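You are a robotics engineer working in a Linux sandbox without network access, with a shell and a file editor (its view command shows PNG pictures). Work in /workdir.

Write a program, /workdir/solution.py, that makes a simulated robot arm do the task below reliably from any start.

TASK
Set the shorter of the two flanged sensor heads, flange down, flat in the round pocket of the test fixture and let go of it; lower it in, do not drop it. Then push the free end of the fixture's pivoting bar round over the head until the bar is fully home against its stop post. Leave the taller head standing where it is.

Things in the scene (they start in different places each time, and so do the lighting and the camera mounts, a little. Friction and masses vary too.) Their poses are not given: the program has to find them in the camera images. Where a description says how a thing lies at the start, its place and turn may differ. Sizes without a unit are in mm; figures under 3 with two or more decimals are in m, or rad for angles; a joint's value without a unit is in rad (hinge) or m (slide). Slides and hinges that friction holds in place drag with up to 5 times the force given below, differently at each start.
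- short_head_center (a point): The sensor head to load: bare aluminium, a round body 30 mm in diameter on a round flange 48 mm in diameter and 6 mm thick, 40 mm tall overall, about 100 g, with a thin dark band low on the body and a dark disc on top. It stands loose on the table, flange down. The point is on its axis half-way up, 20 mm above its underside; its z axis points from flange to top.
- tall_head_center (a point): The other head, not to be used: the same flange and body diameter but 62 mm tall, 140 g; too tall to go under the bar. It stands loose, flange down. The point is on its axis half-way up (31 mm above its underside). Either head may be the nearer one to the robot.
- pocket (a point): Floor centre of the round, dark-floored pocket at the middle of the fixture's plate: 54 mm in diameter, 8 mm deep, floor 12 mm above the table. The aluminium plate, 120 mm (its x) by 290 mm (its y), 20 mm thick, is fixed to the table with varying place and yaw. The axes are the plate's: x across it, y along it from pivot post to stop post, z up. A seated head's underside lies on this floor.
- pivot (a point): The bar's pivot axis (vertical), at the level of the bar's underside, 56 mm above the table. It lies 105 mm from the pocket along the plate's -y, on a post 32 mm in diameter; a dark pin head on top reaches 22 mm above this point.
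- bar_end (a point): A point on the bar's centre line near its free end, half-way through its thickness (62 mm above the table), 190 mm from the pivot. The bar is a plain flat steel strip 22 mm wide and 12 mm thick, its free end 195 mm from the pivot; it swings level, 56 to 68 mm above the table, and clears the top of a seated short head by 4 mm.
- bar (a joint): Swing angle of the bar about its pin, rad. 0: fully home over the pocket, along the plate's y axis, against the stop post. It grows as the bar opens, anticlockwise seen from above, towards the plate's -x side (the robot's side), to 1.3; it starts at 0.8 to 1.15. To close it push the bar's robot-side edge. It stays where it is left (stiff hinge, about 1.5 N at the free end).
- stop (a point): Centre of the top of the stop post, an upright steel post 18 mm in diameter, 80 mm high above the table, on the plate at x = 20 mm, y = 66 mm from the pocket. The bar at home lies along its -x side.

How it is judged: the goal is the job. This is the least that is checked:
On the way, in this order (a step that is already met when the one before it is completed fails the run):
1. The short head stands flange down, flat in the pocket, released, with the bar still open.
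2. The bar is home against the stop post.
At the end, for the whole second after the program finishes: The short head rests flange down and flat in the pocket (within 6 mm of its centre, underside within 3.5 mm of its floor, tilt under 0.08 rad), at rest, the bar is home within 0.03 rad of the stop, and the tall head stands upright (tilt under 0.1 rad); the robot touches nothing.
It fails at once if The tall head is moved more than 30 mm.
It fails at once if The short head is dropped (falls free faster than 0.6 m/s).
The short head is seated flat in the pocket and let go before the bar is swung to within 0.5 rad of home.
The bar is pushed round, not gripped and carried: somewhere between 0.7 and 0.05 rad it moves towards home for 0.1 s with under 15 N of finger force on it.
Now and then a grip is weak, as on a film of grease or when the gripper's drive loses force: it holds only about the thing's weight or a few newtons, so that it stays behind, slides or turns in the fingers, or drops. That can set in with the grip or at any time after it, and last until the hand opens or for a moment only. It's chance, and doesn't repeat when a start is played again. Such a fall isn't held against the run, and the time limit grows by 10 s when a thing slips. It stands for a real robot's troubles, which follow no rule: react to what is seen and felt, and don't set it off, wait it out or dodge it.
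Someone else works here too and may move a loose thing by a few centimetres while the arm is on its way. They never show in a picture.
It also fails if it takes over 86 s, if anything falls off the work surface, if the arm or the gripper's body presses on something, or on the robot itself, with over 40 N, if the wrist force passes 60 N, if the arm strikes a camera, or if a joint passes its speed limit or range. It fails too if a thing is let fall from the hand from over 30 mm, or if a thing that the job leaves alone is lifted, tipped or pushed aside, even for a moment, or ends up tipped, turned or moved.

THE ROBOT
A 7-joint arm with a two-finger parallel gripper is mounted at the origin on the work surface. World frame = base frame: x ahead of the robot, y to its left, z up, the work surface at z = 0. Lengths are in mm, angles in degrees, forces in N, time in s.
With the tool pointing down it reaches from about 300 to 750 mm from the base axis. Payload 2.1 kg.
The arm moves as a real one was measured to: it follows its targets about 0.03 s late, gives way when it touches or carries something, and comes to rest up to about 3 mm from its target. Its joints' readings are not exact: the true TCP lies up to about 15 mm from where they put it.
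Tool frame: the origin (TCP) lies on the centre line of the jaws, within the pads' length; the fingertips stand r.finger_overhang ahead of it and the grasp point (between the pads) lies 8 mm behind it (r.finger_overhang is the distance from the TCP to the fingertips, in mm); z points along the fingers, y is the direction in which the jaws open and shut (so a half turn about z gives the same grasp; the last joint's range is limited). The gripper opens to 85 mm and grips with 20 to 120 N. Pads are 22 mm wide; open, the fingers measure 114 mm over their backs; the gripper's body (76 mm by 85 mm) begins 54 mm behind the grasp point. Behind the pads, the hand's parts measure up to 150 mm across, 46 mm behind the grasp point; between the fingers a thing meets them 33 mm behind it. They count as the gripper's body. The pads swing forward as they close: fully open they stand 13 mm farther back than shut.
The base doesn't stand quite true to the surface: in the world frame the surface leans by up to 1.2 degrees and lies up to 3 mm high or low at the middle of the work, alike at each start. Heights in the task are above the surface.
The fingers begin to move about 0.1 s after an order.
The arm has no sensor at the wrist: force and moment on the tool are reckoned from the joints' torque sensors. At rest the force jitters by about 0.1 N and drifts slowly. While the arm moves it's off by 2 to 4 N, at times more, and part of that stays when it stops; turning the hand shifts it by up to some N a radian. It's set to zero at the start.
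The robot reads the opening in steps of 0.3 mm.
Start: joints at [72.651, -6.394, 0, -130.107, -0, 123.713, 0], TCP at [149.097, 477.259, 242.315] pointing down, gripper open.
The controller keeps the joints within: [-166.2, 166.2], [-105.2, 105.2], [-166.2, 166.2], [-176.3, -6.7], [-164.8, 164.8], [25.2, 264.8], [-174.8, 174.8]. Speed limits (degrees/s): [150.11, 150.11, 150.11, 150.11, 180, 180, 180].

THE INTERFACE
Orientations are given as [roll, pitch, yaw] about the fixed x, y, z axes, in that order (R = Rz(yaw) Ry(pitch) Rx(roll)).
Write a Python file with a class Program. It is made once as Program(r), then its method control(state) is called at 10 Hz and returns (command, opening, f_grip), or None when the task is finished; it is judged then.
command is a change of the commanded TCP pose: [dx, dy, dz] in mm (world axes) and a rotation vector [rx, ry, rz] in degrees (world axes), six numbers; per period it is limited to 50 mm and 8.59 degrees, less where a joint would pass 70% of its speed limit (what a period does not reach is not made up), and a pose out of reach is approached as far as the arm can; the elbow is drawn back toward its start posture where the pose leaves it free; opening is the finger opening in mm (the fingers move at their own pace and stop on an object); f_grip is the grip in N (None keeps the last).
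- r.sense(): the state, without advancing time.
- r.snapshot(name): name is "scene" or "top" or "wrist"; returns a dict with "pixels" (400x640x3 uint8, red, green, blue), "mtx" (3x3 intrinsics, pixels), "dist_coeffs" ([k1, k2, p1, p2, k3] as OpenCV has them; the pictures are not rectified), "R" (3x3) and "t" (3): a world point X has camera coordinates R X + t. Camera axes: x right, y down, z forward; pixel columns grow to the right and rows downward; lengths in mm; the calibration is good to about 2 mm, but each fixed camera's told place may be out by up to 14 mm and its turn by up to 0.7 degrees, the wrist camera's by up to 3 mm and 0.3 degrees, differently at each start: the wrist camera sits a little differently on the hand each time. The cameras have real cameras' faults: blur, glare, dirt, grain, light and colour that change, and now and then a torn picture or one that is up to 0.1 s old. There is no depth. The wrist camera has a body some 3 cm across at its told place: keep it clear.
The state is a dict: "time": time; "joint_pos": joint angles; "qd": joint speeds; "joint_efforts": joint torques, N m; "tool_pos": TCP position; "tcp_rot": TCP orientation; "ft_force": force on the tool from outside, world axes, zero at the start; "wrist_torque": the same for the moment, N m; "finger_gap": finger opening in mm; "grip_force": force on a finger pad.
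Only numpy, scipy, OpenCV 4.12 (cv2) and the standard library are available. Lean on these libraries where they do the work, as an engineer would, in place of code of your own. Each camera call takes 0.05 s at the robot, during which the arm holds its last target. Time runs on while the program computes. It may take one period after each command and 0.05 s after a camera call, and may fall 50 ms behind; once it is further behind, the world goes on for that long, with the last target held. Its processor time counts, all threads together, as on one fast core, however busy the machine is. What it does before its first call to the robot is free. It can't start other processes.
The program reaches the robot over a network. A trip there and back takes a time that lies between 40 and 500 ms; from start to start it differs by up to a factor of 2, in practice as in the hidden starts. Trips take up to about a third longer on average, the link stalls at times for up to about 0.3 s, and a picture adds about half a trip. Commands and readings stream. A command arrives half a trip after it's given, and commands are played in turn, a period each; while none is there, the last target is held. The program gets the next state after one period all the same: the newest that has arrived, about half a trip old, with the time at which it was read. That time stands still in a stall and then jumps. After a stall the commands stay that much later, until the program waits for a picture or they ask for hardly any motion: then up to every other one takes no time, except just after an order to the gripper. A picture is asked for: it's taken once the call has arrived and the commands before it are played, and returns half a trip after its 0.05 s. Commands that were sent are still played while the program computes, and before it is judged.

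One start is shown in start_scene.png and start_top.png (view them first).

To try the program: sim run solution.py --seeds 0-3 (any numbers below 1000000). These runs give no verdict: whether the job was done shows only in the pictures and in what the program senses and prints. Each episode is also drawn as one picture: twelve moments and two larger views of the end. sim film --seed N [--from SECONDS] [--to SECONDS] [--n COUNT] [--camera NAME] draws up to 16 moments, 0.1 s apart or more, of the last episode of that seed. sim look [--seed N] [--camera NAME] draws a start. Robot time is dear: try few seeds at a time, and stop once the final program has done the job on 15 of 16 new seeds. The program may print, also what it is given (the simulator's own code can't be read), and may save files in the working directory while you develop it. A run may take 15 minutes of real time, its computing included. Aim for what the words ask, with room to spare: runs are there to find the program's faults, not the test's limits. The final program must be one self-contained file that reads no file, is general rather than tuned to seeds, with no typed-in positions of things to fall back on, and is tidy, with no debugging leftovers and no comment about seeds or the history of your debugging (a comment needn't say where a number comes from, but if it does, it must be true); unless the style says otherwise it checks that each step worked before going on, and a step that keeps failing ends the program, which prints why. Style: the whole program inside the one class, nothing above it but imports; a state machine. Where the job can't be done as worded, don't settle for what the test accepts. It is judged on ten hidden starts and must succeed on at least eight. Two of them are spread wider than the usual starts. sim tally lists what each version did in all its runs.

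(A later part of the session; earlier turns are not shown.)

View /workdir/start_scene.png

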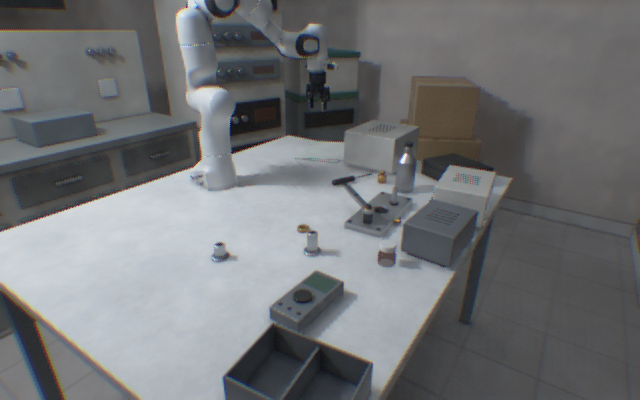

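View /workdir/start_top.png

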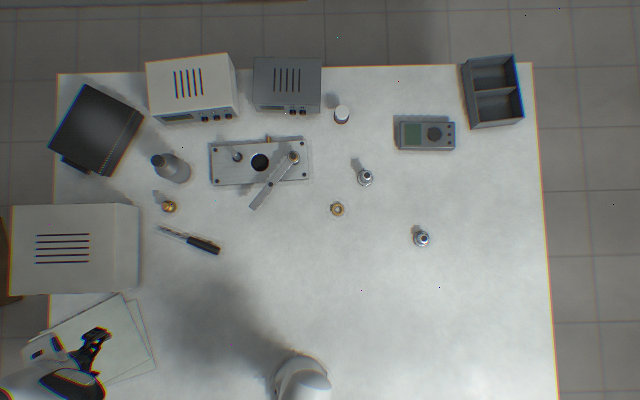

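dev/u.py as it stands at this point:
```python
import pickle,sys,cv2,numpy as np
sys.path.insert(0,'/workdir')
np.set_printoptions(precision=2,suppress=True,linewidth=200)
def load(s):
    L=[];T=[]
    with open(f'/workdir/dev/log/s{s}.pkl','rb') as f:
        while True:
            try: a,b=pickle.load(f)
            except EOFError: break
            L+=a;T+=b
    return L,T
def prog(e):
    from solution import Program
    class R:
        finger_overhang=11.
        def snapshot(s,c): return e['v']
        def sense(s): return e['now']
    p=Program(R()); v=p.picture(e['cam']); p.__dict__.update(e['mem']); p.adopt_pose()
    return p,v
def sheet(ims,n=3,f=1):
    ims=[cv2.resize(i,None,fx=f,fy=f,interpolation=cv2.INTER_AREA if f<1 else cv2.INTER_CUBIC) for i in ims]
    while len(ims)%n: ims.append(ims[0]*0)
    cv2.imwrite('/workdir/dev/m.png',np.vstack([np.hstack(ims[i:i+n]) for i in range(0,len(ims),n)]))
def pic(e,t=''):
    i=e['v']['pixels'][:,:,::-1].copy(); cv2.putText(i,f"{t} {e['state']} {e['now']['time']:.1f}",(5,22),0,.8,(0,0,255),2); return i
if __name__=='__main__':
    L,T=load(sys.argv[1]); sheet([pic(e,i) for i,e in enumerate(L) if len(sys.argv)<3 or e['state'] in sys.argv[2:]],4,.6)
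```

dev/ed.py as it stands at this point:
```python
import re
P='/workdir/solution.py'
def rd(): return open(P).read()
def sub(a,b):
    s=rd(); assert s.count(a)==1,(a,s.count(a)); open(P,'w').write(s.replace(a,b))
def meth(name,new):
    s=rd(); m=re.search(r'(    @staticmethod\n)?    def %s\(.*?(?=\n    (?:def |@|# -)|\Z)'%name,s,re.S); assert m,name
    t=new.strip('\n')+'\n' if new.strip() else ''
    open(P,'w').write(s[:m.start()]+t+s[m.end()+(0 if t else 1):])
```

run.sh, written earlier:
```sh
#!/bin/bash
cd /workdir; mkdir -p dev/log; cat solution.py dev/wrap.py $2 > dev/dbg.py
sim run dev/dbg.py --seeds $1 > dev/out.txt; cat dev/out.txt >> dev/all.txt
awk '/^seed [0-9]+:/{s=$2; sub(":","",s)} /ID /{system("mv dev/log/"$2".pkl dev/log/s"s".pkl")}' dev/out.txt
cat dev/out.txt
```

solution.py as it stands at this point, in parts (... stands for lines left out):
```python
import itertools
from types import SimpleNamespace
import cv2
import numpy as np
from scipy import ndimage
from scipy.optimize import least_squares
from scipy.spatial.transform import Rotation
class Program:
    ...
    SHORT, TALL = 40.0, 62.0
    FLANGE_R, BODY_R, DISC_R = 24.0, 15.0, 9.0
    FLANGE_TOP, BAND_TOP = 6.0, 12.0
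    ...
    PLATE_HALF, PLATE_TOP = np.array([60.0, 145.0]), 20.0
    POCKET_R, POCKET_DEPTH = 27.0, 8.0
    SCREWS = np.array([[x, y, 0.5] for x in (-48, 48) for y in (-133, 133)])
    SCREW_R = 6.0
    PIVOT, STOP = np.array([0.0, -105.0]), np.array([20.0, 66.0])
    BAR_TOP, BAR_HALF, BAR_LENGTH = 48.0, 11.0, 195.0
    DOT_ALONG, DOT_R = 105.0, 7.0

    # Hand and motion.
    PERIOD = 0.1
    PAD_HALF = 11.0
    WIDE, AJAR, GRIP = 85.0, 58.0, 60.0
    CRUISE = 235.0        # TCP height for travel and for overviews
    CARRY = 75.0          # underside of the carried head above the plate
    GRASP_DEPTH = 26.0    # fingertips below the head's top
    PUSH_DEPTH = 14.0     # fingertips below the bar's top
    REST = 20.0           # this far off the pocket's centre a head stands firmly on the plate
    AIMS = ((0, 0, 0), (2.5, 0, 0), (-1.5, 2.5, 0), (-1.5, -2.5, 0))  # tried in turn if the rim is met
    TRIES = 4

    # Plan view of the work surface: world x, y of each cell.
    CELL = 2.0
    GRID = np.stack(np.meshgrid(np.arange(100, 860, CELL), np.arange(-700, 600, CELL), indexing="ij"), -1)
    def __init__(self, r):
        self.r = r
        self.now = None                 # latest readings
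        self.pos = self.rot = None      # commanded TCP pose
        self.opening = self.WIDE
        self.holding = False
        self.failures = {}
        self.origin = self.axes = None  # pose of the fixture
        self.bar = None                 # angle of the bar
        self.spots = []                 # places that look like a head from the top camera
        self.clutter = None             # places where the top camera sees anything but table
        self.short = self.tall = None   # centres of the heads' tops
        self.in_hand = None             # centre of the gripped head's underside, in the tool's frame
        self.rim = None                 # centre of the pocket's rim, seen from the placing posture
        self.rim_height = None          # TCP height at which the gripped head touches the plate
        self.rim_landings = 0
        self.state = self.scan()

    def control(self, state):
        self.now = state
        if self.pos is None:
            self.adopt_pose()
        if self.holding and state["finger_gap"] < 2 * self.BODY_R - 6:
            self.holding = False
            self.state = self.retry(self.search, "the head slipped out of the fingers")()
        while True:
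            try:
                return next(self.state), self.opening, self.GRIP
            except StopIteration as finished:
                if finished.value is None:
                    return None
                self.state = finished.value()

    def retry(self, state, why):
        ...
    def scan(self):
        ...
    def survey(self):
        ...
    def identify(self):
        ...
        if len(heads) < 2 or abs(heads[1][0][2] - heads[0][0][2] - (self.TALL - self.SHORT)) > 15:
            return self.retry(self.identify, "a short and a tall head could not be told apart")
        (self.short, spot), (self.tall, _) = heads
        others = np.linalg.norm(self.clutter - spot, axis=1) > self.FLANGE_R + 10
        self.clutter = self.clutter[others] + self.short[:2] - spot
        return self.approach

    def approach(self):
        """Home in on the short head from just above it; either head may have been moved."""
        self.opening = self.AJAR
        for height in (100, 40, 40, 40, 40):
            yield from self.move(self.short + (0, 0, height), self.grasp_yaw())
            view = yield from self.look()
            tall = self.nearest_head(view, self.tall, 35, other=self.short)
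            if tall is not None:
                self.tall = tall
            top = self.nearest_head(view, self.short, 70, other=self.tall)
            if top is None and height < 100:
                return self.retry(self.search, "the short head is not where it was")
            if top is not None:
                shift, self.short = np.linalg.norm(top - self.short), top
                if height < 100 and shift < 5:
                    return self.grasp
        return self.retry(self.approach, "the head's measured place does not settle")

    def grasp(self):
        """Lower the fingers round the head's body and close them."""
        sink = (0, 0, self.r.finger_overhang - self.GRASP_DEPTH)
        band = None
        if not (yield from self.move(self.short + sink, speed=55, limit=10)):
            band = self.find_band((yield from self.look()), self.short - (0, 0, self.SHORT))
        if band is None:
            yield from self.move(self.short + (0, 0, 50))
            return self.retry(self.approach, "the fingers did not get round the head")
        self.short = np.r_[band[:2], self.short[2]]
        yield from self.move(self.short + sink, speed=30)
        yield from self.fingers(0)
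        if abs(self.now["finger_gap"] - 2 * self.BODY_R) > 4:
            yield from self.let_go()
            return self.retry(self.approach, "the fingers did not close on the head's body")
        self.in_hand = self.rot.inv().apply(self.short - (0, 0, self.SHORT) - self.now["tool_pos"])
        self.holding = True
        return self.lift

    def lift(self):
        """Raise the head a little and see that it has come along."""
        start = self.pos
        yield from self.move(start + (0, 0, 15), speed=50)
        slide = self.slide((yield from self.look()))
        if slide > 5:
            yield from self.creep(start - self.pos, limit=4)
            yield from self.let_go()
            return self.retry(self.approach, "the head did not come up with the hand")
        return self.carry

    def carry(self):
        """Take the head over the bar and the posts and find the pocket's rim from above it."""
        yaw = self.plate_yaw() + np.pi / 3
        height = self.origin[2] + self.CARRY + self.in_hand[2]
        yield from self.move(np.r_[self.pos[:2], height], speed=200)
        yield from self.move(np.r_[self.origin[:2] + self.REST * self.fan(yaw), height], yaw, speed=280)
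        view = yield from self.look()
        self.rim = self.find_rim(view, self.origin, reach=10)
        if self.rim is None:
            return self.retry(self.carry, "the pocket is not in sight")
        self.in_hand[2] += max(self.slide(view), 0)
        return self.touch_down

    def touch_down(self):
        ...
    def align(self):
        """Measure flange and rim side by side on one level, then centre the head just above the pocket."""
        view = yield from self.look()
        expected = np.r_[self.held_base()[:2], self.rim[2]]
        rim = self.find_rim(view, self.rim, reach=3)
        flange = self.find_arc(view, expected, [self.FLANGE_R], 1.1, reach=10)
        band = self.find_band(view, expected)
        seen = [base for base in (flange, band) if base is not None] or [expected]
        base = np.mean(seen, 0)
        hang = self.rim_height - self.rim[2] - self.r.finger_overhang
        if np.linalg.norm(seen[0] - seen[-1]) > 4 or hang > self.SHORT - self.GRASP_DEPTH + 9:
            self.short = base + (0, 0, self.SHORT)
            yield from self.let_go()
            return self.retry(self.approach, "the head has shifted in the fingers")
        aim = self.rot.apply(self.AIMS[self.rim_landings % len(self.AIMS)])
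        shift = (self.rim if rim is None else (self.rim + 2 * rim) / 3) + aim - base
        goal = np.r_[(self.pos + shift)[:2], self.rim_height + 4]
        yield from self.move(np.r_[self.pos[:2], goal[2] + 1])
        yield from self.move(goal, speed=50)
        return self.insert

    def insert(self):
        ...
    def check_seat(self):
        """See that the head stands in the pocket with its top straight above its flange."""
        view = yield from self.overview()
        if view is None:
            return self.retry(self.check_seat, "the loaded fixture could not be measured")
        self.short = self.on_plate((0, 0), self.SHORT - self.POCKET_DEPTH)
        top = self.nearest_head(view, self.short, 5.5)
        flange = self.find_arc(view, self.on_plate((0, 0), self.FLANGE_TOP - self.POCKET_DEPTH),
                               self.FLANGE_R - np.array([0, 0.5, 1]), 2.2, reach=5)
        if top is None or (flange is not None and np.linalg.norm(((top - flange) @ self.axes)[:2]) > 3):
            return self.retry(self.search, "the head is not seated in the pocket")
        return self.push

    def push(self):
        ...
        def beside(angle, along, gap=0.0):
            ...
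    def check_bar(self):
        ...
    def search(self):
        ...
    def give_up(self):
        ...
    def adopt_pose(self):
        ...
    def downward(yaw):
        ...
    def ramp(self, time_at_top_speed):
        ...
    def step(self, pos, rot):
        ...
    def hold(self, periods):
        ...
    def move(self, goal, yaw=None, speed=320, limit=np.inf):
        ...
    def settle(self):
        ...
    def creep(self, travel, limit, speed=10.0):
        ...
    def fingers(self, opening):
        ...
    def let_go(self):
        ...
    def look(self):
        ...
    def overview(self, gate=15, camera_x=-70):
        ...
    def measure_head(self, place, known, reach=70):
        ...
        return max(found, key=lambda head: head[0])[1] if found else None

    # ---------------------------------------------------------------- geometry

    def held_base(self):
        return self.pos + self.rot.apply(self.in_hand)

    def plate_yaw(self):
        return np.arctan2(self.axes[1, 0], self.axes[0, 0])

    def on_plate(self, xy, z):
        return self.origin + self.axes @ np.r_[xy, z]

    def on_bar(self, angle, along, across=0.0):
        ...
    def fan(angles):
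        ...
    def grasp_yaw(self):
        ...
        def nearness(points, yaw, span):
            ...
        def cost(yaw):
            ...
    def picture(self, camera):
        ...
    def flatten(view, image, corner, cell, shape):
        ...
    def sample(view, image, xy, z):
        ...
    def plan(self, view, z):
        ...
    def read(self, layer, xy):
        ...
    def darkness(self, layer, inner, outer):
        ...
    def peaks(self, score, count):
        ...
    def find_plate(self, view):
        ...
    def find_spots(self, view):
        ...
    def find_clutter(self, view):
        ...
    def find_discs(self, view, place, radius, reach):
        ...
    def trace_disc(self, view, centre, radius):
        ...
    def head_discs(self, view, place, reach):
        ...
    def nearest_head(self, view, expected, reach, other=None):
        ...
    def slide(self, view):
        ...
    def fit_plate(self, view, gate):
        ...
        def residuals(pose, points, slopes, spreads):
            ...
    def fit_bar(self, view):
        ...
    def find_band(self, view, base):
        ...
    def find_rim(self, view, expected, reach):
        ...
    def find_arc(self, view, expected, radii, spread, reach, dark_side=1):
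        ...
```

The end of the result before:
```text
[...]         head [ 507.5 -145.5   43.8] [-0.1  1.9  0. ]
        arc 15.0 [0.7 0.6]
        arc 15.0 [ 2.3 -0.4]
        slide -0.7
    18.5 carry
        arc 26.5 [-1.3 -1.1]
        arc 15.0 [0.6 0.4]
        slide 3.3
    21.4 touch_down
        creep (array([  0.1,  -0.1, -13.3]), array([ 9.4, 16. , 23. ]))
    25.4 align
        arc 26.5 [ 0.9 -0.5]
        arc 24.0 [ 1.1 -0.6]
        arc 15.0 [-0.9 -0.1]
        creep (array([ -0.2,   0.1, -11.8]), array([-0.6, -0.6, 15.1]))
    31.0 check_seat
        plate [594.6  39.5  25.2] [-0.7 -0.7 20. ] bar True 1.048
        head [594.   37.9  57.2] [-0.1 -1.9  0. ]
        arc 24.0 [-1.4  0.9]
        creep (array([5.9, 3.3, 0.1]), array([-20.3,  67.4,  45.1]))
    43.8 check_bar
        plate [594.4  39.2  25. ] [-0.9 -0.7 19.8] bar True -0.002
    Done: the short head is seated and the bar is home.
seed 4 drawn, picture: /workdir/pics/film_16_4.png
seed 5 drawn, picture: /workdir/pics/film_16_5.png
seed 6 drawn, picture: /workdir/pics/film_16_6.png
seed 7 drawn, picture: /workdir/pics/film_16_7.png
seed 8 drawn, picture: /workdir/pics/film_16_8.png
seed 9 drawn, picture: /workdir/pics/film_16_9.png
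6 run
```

```bash
cd /workdir/dev; python3 -c "
from u import *
ims=[]
for s,a,b in ((5,17,38),(8,19,24.5),(9,17,26)):
  L,T=load(s);k=0
  for n,st,p,o in T[::3]:
    if a<st['time']<b: print(s,n,round(st['time'],1),st['tool_pos'],st['ft_force'],round(st['finger_gap'],1),round(st['grip_force'],1))
  for i,e in enumerate(L):
    if e['state'] in ('grasp','lift','carry','align','insert') and k<6:
      k+=1;im=e['v']['pixels'][:,:,::-1]; im=im[140:360,180:400]; im=((im/255.)**.7*255).astype(np.uint8).copy(); cv2.putText(im,'%s %.1f'%(e['state'],e['now']['time']),(2,12),0,.45,(0,0,255)); ims.append(im)
sheet(ims,6,1.45)
"
```

View /workdir/dev/m.png

```text
5 grasp 17.3 [ 449.1  -319.49   30.14] [ 0.21 -1.24  1.27] 33.6 0.0
5 lift 17.6 [ 449.65 -319.84   30.64] [ 1.45 -0.85  0.81] 28.3 59.6
5 lift 17.9 [ 449.84 -319.97   31.62] [ 1.9  -1.18 -2.9 ] 28.3 59.2
5 lift 18.2 [ 450.3  -320.27   41.88] [ 0.99 -1.66 -1.04] 28.3 59.9
5 carry 18.5 [ 450.18 -320.17   43.73] [ 1.82 -0.43 -1.57] 29.4 16.0
5 carry 19.0 [ 450.55 -320.42   47.33] [ 1.19 -0.97 -3.35] 29.4 16.0
5 carry 19.3 [ 450.72 -320.44   87.07] [ 1.82 -1.13 -2.04] 29.4 15.9
5 carry 19.6 [ 450.09 -319.9   122.14] [ 3.86 -0.21 -0.82] 29.4 15.9
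5 carry 19.9 [ 451.93 -313.07  122.34] [ 1.23 -3.87 -0.06] 29.4 15.9
5 carry 20.2 [ 462.22 -282.49  122.73] [ 0.64 -4.3  -1.08] 29.4 16.0
5 carry 20.5 [ 477.3  -235.82  122.53] [ 2.7  -1.95 -1.05] 29.4 16.0
5 carry 20.8 [ 497.71 -171.16  122.6 ] [ 1.31 -1.6   0.54] 29.4 16.0
5 carry 21.1 [ 517.25 -104.05  123.62] [ 1.16 -2.92  0.08] 29.4 16.0
5 carry 21.4 [540.47 -32.3  122.94] [ 1.83 -2.44 -1.25] 29.4 16.0
5 carry 21.7 [563.47  40.42 123.13] [-0.56 -2.16 -0.12] 29.4 16.0
5 carry 22.0 [583.1  102.04 123.09] [ 0.01 -2.36 -1.32] 29.4 16.0
5 carry 22.3 [600.54 157.33 122.95] [ 0.95 -2.85  0.41] 29.4 15.9
5 carry 22.6 [613.96 197.95 122.83] [ 1.99 -1.66 -0.77] 29.4 16.0
5 carry 22.9 [620.41 214.58 122.77] [ 0.85 -3.72 -0.81] 29.4 16.0
5 touch_down 23.5 [621.11 215.12 122.28] [ 0.16 -1.79  0.93] 29.4 16.0
5 touch_down 23.8 [620.54 214.34 118.95] [ 2.45 -1.87  1.03] 29.4 16.0
5 touch_down 24.1 [620.72 213.29  96.16] [ 0.65 -1.85  0.15] 29.4 16.0
5 touch_down 24.4 [620.76 212.25  71.99] [1.08 0.12 0.03] 29.4 16.0
5 touch_down 24.7 [621.08 211.62  57.14] [ 1.51 -1.    0.83] 29.4 16.0
5 touch_down 25.2 [621.21 211.65  56.27] [ 2.15 -1.87 -0.23] 29.4 16.0
5 touch_down 25.5 [621.03 211.81  53.68] [ 0.56 -1.43  0.71] 29.4 16.0
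5 touch_down 25.8 [621.03 211.76  51.06] [ 0.56 -0.76  1.61] 29.4 16.0
5 touch_down 26.1 [620.98 211.8   47.86] [ 2.66 -1.47  0.63] 29.4 16.0
5 touch_down 26.4 [621.06 211.87  45.25] [ 2.41 -0.39  1.18] 29.4 16.1
5 touch_down 26.7 [621.29 211.93  43.19] [ 0.66 -0.28  3.35] 29.4 15.9
5 touch_down 27.0 [621.68 212.09  41.06] [ 0.39 -0.14  4.88] 29.4 15.8
5 align 27.3 [621.97 212.26  41.21] [ 0.12 -0.66  1.95] 29.4 14.9
5 align 27.9 [622.02 212.29  41.23] [-0.2  -0.75  1.12] 29.4 15.9
5 align 28.2 [622.62 212.47  44.1 ] [ 0.09 -1.01 -2.22] 29.4 16.0
5 align 28.5 [621.06 209.35  44.29] [ 1.71  0.25 -0.15] 29.4 16.0
5 align 28.8 [616.37 200.12  44.33] [ 1.28 -0.75 -2.  ] 29.4 16.0
5 insert 29.1 [614.09 195.97  44.05] [ 1.39  0.05 -1.37] 29.4 16.0
5 insert 29.6 [613.72 195.92  43.66] [ 1.16 -0.23 -0.84] 29.4 15.9
5 insert 29.9 [613.21 195.59  40.74] [ 0.94 -1.07  1.46] 29.4 16.0
5 insert 30.2 [613.4  196.28  38.92] [2.09 0.28 1.83] 29.4 16.3
5 insert 30.6 [613.73 196.41  37.32] [2.69 1.25 5.8 ] 29.4 17.0
5 insert 30.9 [614.12 196.43  37.37] [1.53 0.84 2.71] 29.4 17.1
5 touch_down 31.1 [614.98 195.52  43.87] [ 0.74 -0.35 -1.75] 29.4 15.0
5 touch_down 31.4 [616.49 201.9   49.74] [ 1.26 -3.45 -1.73] 29.4 15.0
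5 touch_down 31.8 [621.21 212.54  56.12] [ 0.47 -1.83 -0.97] 29.4 15.0
5 touch_down 32.3 [620.95 211.76  54.94] [ 0.65 -1.97 -0.99] 29.4 15.9
5 touch_down 32.6 [620.65 211.68  51.56] [ 0.69 -1.86  0.95] 29.4 15.9
5 touch_down 32.9 [620.93 211.81  48.63] [ 2.62 -1.62 -0.62] 29.4 15.9
5 touch_down 33.2 [621.11 211.91  45.68] [ 3.34 -2.08 -0.2 ] 29.4 15.9
5 touch_down 33.5 [621.34 211.87  43.11] [ 1.67 -1.79  0.63] 29.4 15.9
5 touch_down 33.8 [621.55 212.13  41.29] [ 2.8  -1.1   3.01] 29.4 16.8
5 touch_down 34.1 [621.8  212.29  40.98] [ 1.12 -0.63  8.57] 29.4 16.8
5 align 34.4 [622.29 212.55  40.98] [ 0.92 -0.81  6.41] 29.4 14.4
5 align 35.0 [622.45 212.6   41.12] [ 0.98 -0.62  4.06] 29.4 15.9
5 align 35.4 [622.64 212.36  42.75] [ 0.54 -1.17 -1.01] 29.4 16.0
5 align 35.6 [620.99 209.46  43.1 ] [ 2.2  -1.03 -1.24] 29.4 15.9
5 align 36.0 [616.31 200.15  43.12] [ 2.76  1.17 -0.47] 29.4 16.0
5 insert 36.2 [613.78 195.91  42.84] [ 2.87  1.31 -0.92] 29.4 16.0
5 insert 36.8 [613.46 195.81  42.52] [ 2.19  0.04 -1.12] 29.4 16.0
5 insert 37.1 [613.01 195.67  39.46] [ 0.84  0.7  -0.82] 29.4 16.0
5 insert 37.2 [613.   195.67  38.68] [ 1.33 -0.87 -0.49] 29.4 16.0
5 insert 37.7 [612.95 195.66  35.06] [ 2.44 -1.41 -0.5 ] 29.4 16.0
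8 grasp 19.2 [ 419.21 -387.24   32.25] [-1.4   5.58 -0.65] 55.4 0.0
8 lift 19.5 [ 419.65 -387.59   32.68] [-2.6   8.87  9.21] 28.3 61.1
8 lift 19.8 [ 419.73 -387.75   32.59] [-2.29  6.72 -0.24] 29.7 2.9
8 lift 20.1 [ 420.29 -388.1    39.9 ] [-3.07  6.77 -1.21] 29.7 2.2
8 lift 20.4 [ 420.33 -388.15   46.16] [-1.66  4.52 -1.77] 29.7 2.8
8 lift 21.0 [ 420.29 -388.13   46.26] [-1.98  3.91 -1.87] 29.7 2.9
8 lift 21.6 [ 420.01 -387.93   46.03] [-2.4   3.58 -2.  ] 29.7 3.4
8 lift 21.9 [ 419.33 -387.39   44.09] [-1.68  3.85  0.98] 29.7 2.8
8 lift 22.2 [ 419.22 -387.42   40.82] [-2.26  3.96  2.  ] 29.7 2.3
8 lift 22.5 [ 419.16 -387.3    37.63] [-0.69  5.6   0.37] 29.7 3.1
8 lift 22.8 [ 419.07 -387.19   34.68] [-2.22  4.41  1.65] 29.7 3.3
8 lift 23.1 [ 419.16 -387.16   33.18] [-2.87  5.23  2.51] 29.7 2.7
8 lift 23.4 [ 419.21 -387.17   33.21] [-2.76  5.53  2.15] 29.7 2.7
8 lift 23.7 [ 419.36 -387.22   33.31] [-2.97  5.03  1.76] 58.0 0.0
8 lift 24.0 [ 419.83 -387.66   33.76] [-3.07  4.23  0.43] 58.0 0.0
8 lift 24.3 [ 421.19 -388.85   57.95] [-1.4   5.84 -1.03] 58.0 0.0
9 grasp 17.3 [ 508.21 -145.01   28.87] [-1.32 -1.54 -1.47] 43.7 0.0
9 lift 17.6 [ 508.91 -145.11   29.3 ] [-0.72 -0.04  1.67] 28.3 59.6
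9 lift 17.9 [ 509.01 -145.15   29.46] [-0.93 -0.14 -0.58] 28.3 59.3
9 lift 18.2 [ 509.69 -145.39   38.94] [-0.85  0.31 -3.47] 28.3 59.3
9 carry 18.5 [ 509.56 -145.39   42.47] [-0.42 -0.54 -4.43] 28.3 59.3
9 carry 19.1 [ 509.64 -145.43   43.6 ] [ 0.42 -0.58 -4.77] 28.3 59.3
9 carry 19.4 [ 510.31 -145.69   71.51] [-0.25 -1.15 -3.36] 28.3 59.3
9 carry 19.7 [ 509.34 -145.46  112.24] [ 0.17 -2.04 -3.7 ] 28.3 59.3
9 carry 20.0 [ 509.17 -144.24  126.56] [-1.17 -0.38 -3.83] 28.3 59.3
9 carry 20.3 [ 522.51 -111.33  126.35] [-1.16 -1.7  -2.53] 28.3 59.3
9 carry 20.6 [548.95 -49.01 126.21] [-0.82 -1.93 -3.4 ] 28.3 59.3
9 carry 20.9 [570.5    1.51 126.06] [-0.09 -0.84 -1.23] 28.3 59.3
9 carry 21.2 [591.33  47.32 125.92] [-1.55 -1.52 -2.94] 28.3 59.2
9 touch_down 21.9 [597.55  59.66 125.38] [-1.17  0.96 -3.34] 28.3 59.2
9 touch_down 22.2 [596.67  59.3  123.06] [-0.39  0.14 -2.03] 28.3 59.2
9 touch_down 22.5 [596.71  58.78 101.98] [-1.01 -0.09 -2.  ] 28.3 59.2
9 touch_down 22.8 [596.59  57.95  75.38] [-0.2  -1.32 -0.89] 28.3 59.2
9 touch_down 23.1 [596.95  57.44  61.56] [ 0.14 -0.47 -1.91] 28.3 59.2
9 touch_down 23.8 [597.07  57.47  61.14] [-0.26  0.28 -1.94] 28.3 59.2
9 touch_down 24.1 [596.95  57.88  58.07] [ 0.08 -1.72 -2.21] 28.3 59.2
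9 touch_down 24.4 [596.92  58.08  55.3 ] [ 0.29 -1.15 -1.22] 28.3 59.2
9 touch_down 24.7 [596.9   58.18  52.2 ] [ 0.12 -0.21  0.51] 28.3 59.2
9 touch_down 25.0 [596.99  58.25  49.15] [-2.03 -0.14 -0.73] 28.3 59.2
9 touch_down 25.3 [597.53  58.31  47.61] [-1.58  0.29  2.31] 28.3 59.6
9 align 25.6 [598.22  58.45  47.65] [-1.05 -0.73 -0.54] 28.3 59.4
```

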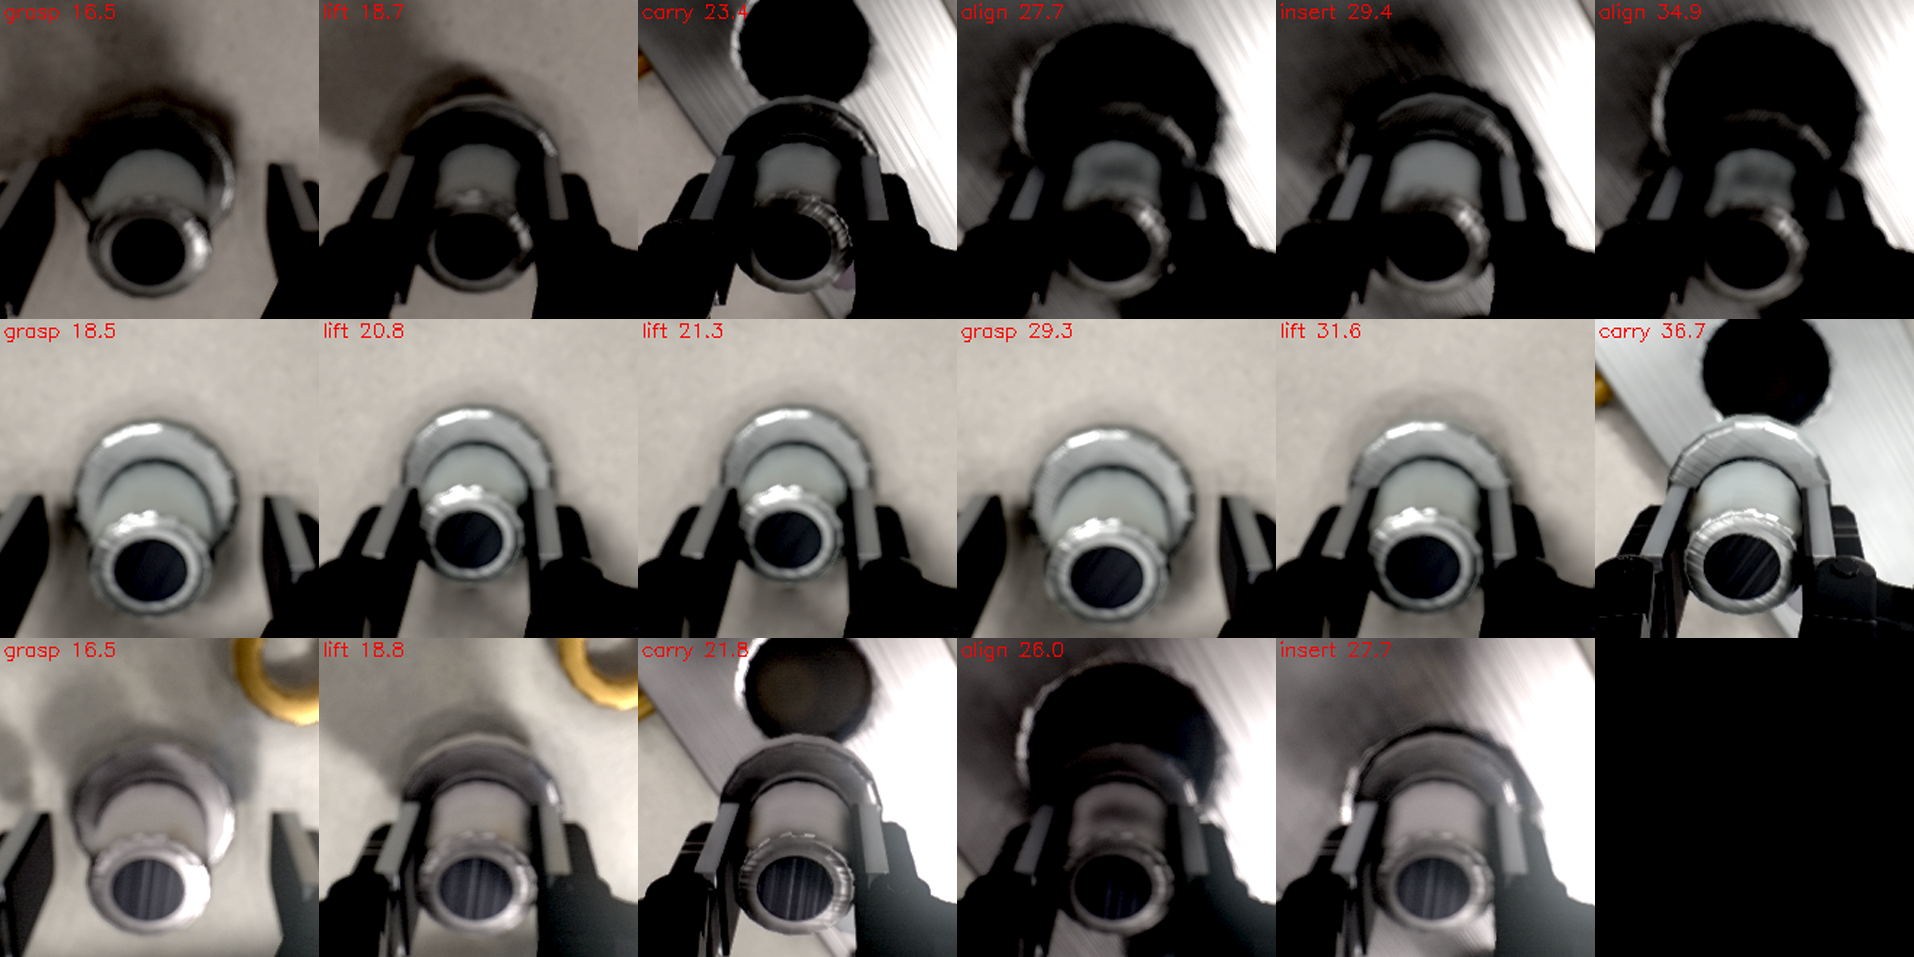

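```bash
cd /workdir/dev; python3 - <<'E'
from ed import *
sub("GRASP_DEPTH = 26.0","GRASP_DEPTH = 25.0")
meth('approach','''
    def approach(self):
        """Home in on the short head from just above it; either head may have been moved."""
        self.opening = self.AJAR
        sighted = False
        for height in (100, 40, 40, 40, 40):
            yield from self.move(self.short + (0, 0, height), self.grasp_yaw())
            view = yield from self.look()
            tall = self.nearest_head(view, self.tall, 45, other=self.short)
            if tall is not None:
                self.tall = tall
            top = self.nearest_head(view, self.short, 70, other=self.tall)
            shift = 0.0
            if top is not None:
                sighted, shift, self.short = True, np.linalg.norm(top - self.short), top
            if height < 100 and shift < 5:
                return self.grasp if sighted else self.retry(self.search, "the short head is not where it was")
        return self.retry(self.approach, "the head's measured place does not settle")
''')
meth('grasp','''
    def grasp(self):
        """Lower the fingers round the head's body and close them."""
        sink = (0, 0, self.r.finger_overhang - self.GRASP_DEPTH)
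        seen = None
        if not (yield from self.move(self.short + sink, speed=55, limit=10)):
            view = yield from self.look()
            top = self.nearest_head(view, self.short, 45, other=self.tall)
            seen = self.find_band(view, self.short - (0, 0, self.SHORT)) if top is None else top
        if seen is None or np.linalg.norm((seen - self.short)[:2]) > 10:
            yield from self.move(self.short + (0, 0, 50))
            return self.retry(self.approach, "the fingers did not get round the head")
        self.short = np.r_[seen[:2], self.short[2]]
        yield from self.move(self.short + sink, speed=30)
        yield from self.fingers(0)
        if abs(self.now["finger_gap"] - 2 * self.BODY_R) > 4:
            yield from self.let_go()
            return self.retry(self.approach, "the fingers did not close on the head's body")
        self.in_hand = self.rot.inv().apply(self.short - (0, 0, self.SHORT) - self.now["tool_pos"])
        self.holding, self.weak = True, False
        return self.lift
''')
meth('lift','''
    def lift(self):
        """Raise the head, see that it has come along, and put it back if the grip gives way."""
        start = self.pos
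        yield from self.move(start + (0, 0, 15), speed=50)
        if self.slide((yield from self.look())) < 6 and not self.weak:
            yield from self.move(np.r_[self.pos[:2], self.carry_height()], speed=200)
            if not self.weak:
                return self.carry
            yield from self.move(start + (0, 0, 22), speed=200)
        yield from self.creep(start - self.pos - (0, 0, 2), limit=4, speed=15)
        return self.retry(self.regrip, "the grip gave way")

    def regrip(self):
        """Open the fingers round the head, which stands on its flange, to take it afresh."""
        self.holding = False
        yield from self.fingers(self.AJAR)
        return self.grasp
''')
sub("""        height = self.origin[2] + self.CARRY + self.in_hand[2]
        yield from self.move(np.r_[self.pos[:2], height], speed=200)
""","""        height = self.carry_height()
        if self.pos[2] < height - 5:
            yield from self.move(np.r_[self.pos[:2], height], speed=200)
""")
sub('''    def plate_yaw(self):''','''    def carry_height(self):
        return self.origin[2] + self.CARRY + self.in_hand[2]

    def plate_yaw(self):''')
sub("""        seen = [base for base in (flange, band) if base is not None] or [expected]
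        base = np.mean(seen, 0)
        hang = self.rim_height - self.rim[2] - self.r.finger_overhang
        if np.linalg.norm(seen[0] - seen[-1]) > 4 or hang > self.SHORT - self.GRASP_DEPTH + 9:
            self.short = base + (0, 0, self.SHORT)
            yield from self.let_go()
            return self.retry(self.approach, "the head has shifted in the fingers")
""","""        seen = [base for base in (band, flange) if base is not None] or [expected]
        base = seen[0]
        turned = np.linalg.norm(seen[-1] - base) > 5
        depth = self.rim[2] + self.SHORT + self.r.finger_overhang - self.rim_height
        if self.weak or turned or depth < self.GRASP_DEPTH - 9:
            self.short = base + (0, 0, self.SHORT)
            return self.retry(self.regrip, "the head is loose in the fingers")
""")
sub("Measure flange and rim side by side on one level,","Measure head and rim in the same picture,")
sub("""        self.holding = False
        self.failures""","""        self.holding = False
        self.weak = False               # the grip force has sagged since the fingers closed
        self.failures""")
sub("""        if self.holding and state["finger_gap"]""","""        if self.holding and state["grip_force"] < self.GRIP / 2:
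            self.weak = True
        if self.holding and state["finger_gap"]""")
sub("""        top = self.nearest_head(view, self.short, 5.5)
""","""        top = self.nearest_head(view, self.short, 40)
""")
sub("""        if top is None or (flange is not None and np.linalg.norm(((top - flange) @ self.axes)[:2]) > 3):
""","""        seen = [((part - self.origin) @ self.axes)[:2] for part in (top, flange) if part is not None]
        if not seen or np.linalg.norm(seen[0]) > 5.5 or np.linalg.norm(seen[0] - seen[-1]) > 3.5:
""")
E
cat > short.sh <<'E'
grep -E "^seed [0-9]+:|peaks|Trying|Giving|Done|Error|Trace|None|search|regrip" /workdir/dev/out.txt | sed 's/(forces smoothed.*limit)//'
E
./run.sh 10-17 >/dev/null; bash short.sh
```

```text
seed 10: ran (44.96 s, 0.11 s of it while the program computed)
  peaks : {'wrist_N': 12.13, 'joint_speed': 0.33}
    Done: the short head is seated and the bar is home.
seed 11: ran (45.04 s, 0.12 s of it while the program computed)
  peaks : {'wrist_N': 17.79, 'joint_speed': 0.34}
    Done: the short head is seated and the bar is home.
seed 12: ran (47.13 s, 0.1 s of it while the program computed)
  peaks : {'wrist_N': 13.15, 'joint_speed': 0.38}
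    Done: the short head is seated and the bar is home.
seed 13: ran (45.88 s, 0.11 s of it while the program computed)
  peaks : {'wrist_N': 16.02, 'joint_speed': 0.43}; upsets: ['short_head was moved 32 mm at 5.9 s']
    Done: the short head is seated and the bar is home.
seed 14: ran (44.94 s, 0.11 s of it while the program computed)
  peaks : {'wrist_N': 18.26, 'joint_speed': 0.38}
    Done: the short head is seated and the bar is home.
seed 15: ran (49.96 s, 0.09 s of it while the program computed)
  peaks : {'wrist_N': 13.16, 'joint_speed': 0.32}
    Done: the short head is seated and the bar is home.
seed 16: ran (46.6 s, 0.09 s of it while the program computed)
  peaks : {'wrist_N': 14.8, 'joint_speed': 0.33}; upsets: ['short_head was moved 20 mm at 5.2 s']
    Done: the short head is seated and the bar is home.
seed 17: ran (45.12 s, 0.09 s of it while the program computed)
  peaks : {'wrist_N': 14.08, 'joint_speed': 0.34}
    Done: the short head is seated and the bar is home.
```

```bash
cd /workdir/dev; cat > drop.py <<'E'

_Q=Program
class Program(_Q):
    k=0
    def control(s,st):
        c=super().control(st)
        if c is not None and s.k<4 and (s.k or (s.state.__name__=='carry' and np.linalg.norm((s.pos-s.origin)[:2])<[330,260,190,120,60][int(s.id,16)%5])):
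            if not s.k: print('DROP None at',(s.pos-s.origin)@s.axes)
            s.k+=1; return c[0],36,c[2]
        return c
E
./run.sh 10-13 dev/drop.py >/dev/null; bash short.sh; grep picture out.txt; python3 -c "
from u import *
ims=[]
for s in range(10,14):
  L,T=load(s); ims+=[pic(e,s) for e in L if e['state']=='search'][:2]
sheet(ims,4,.75)"
```

View /workdir/dev/m.png

```text
seed 10: ran (83.31 s, 0.09 s of it while the program computed)
  peaks : {'wrist_N': 7.97, 'joint_speed': 0.33}
    DROP None at [ -87.6 -145.1  101.2]
    Trying again: the head slipped out of the fingers.
    21.1 search
        tri [596.3  12.5] None
        tri [ 487.8 -178.9] None
        tri [ 379.3 -370.3] None
        tri [606.8  30.1] None
    Trying again: the short head is not standing anywhere in sight.
        tri [593.5  83.9] None
        tri [ 486.4 -143.2] None
        tri [ 379.3 -370.3] None
        tri [606.8  30.1] None
    Trying again: the short head is not standing anywhere in sight.
        tri [593.4  83.8] None
        tri [ 486.4 -143.3] None
        tri [ 379.3 -370.3] None
        tri [606.8  30.1] None
    Trying again: the short head is not standing anywhere in sight.
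        tri [593.6  83.9] None
        head None None
        head None None
    Trying again: the short head is not where it was.
    69.7 search
        tri [590.6 -77.8] None
        tri [590.3 -77.7] None
        tri [590.1 -77.7] None
        tri [606.8  30.1] None
    Giving up after 4 tries: the short head is not standing anywhere in sight.
seed 11: ran (74.24 s, 0.09 s of it while the program computed)
  peaks : {'wrist_N': 7.11, 'joint_speed': 0.34}
    DROP None at [ -61.6 -165.1  101.3]
    Trying again: the head slipped out of the fingers.
    21.0 search
        tri [535.3 112.9] None
        tri [460.4 -58.2] None
        tri [ 385.5 -229.2] None
        tri [542.1 135.6] None
    Trying again: the short head is not standing anywhere in sight.
        tri [518.5 185.3] None
        tri [452. -22.] None
        tri [ 385.5 -229.2] None
        tri [542.1 135.6] None
    Trying again: the short head is not standing anywhere in sight.
        tri [518.4 184.6] None
        tri [451.9 -22.3] None
        tri [ 385.5 -229.2] None
        tri [542.1 135.6] None
    Trying again: the short head is not standing anywhere in sight.
        tri [518.5 185.3] None
        tri [452. -22.] None
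        tri [ 385.5 -229.2] None
        tri [542.1 135.6] None
    Giving up after 4 tries: the short head is not standing anywhere in sight.
seed 12: ran (58.65 s, 0.09 s of it while the program computed)
  peaks : {'wrist_N': 14.62, 'joint_speed': 0.38}
    DROP None at [ 13.3 -45.8 101.2]
    Trying again: the head slipped out of the fingers.
    23.4 search
    Done: the short head is seated and the bar is home.
seed 13: ran (84.46 s, 0.1 s of it while the program computed)
  peaks : {'wrist_N': 5.52, 'joint_speed': 0.43}; upsets: ['short_head was moved 32 mm at 5.9 s']
        creep None
    Trying again: the grip gave way.
    20.2 regrip
    DROP None at [ -80.7 -161.2  100.3]
    Trying again: the head slipped out of the fingers.
    27.6 search
        tri [661.6 150.3] None
        tri [568.8 -75.5] None
        tri [ 476.  -301.3] None
        tri [667.1 166. ] None
    Trying again: the short head is not standing anywhere in sight.
        tri [644. 216.] None
        tri [560.  -42.6] None
        tri [ 476.  -301.3] None
        tri [667.1 166. ] None
    Trying again: the short head is not standing anywhere in sight.
        tri [643.4 216.2] None
        tri [559.7 -42.6] None
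        tri [ 476.  -301.3] None
        tri [667.1 166. ] None
    Trying again: the short head is not standing anywhere in sight.
        tri [643.4 216.2] None
        tri [559.7 -42.6] None
        tri [ 476.  -301.3] None
        tri [667.1 166. ] None
    Giving up after 4 tries: the short head is not standing anywhere in sight.
seed 10 drawn, picture: /workdir/pics/film_28_10.png
seed 11 drawn, picture: /workdir/pics/film_28_11.png
seed 12 drawn, picture: /workdir/pics/film_28_12.png
seed 13 drawn, picture: /workdir/pics/film_28_13.png
```

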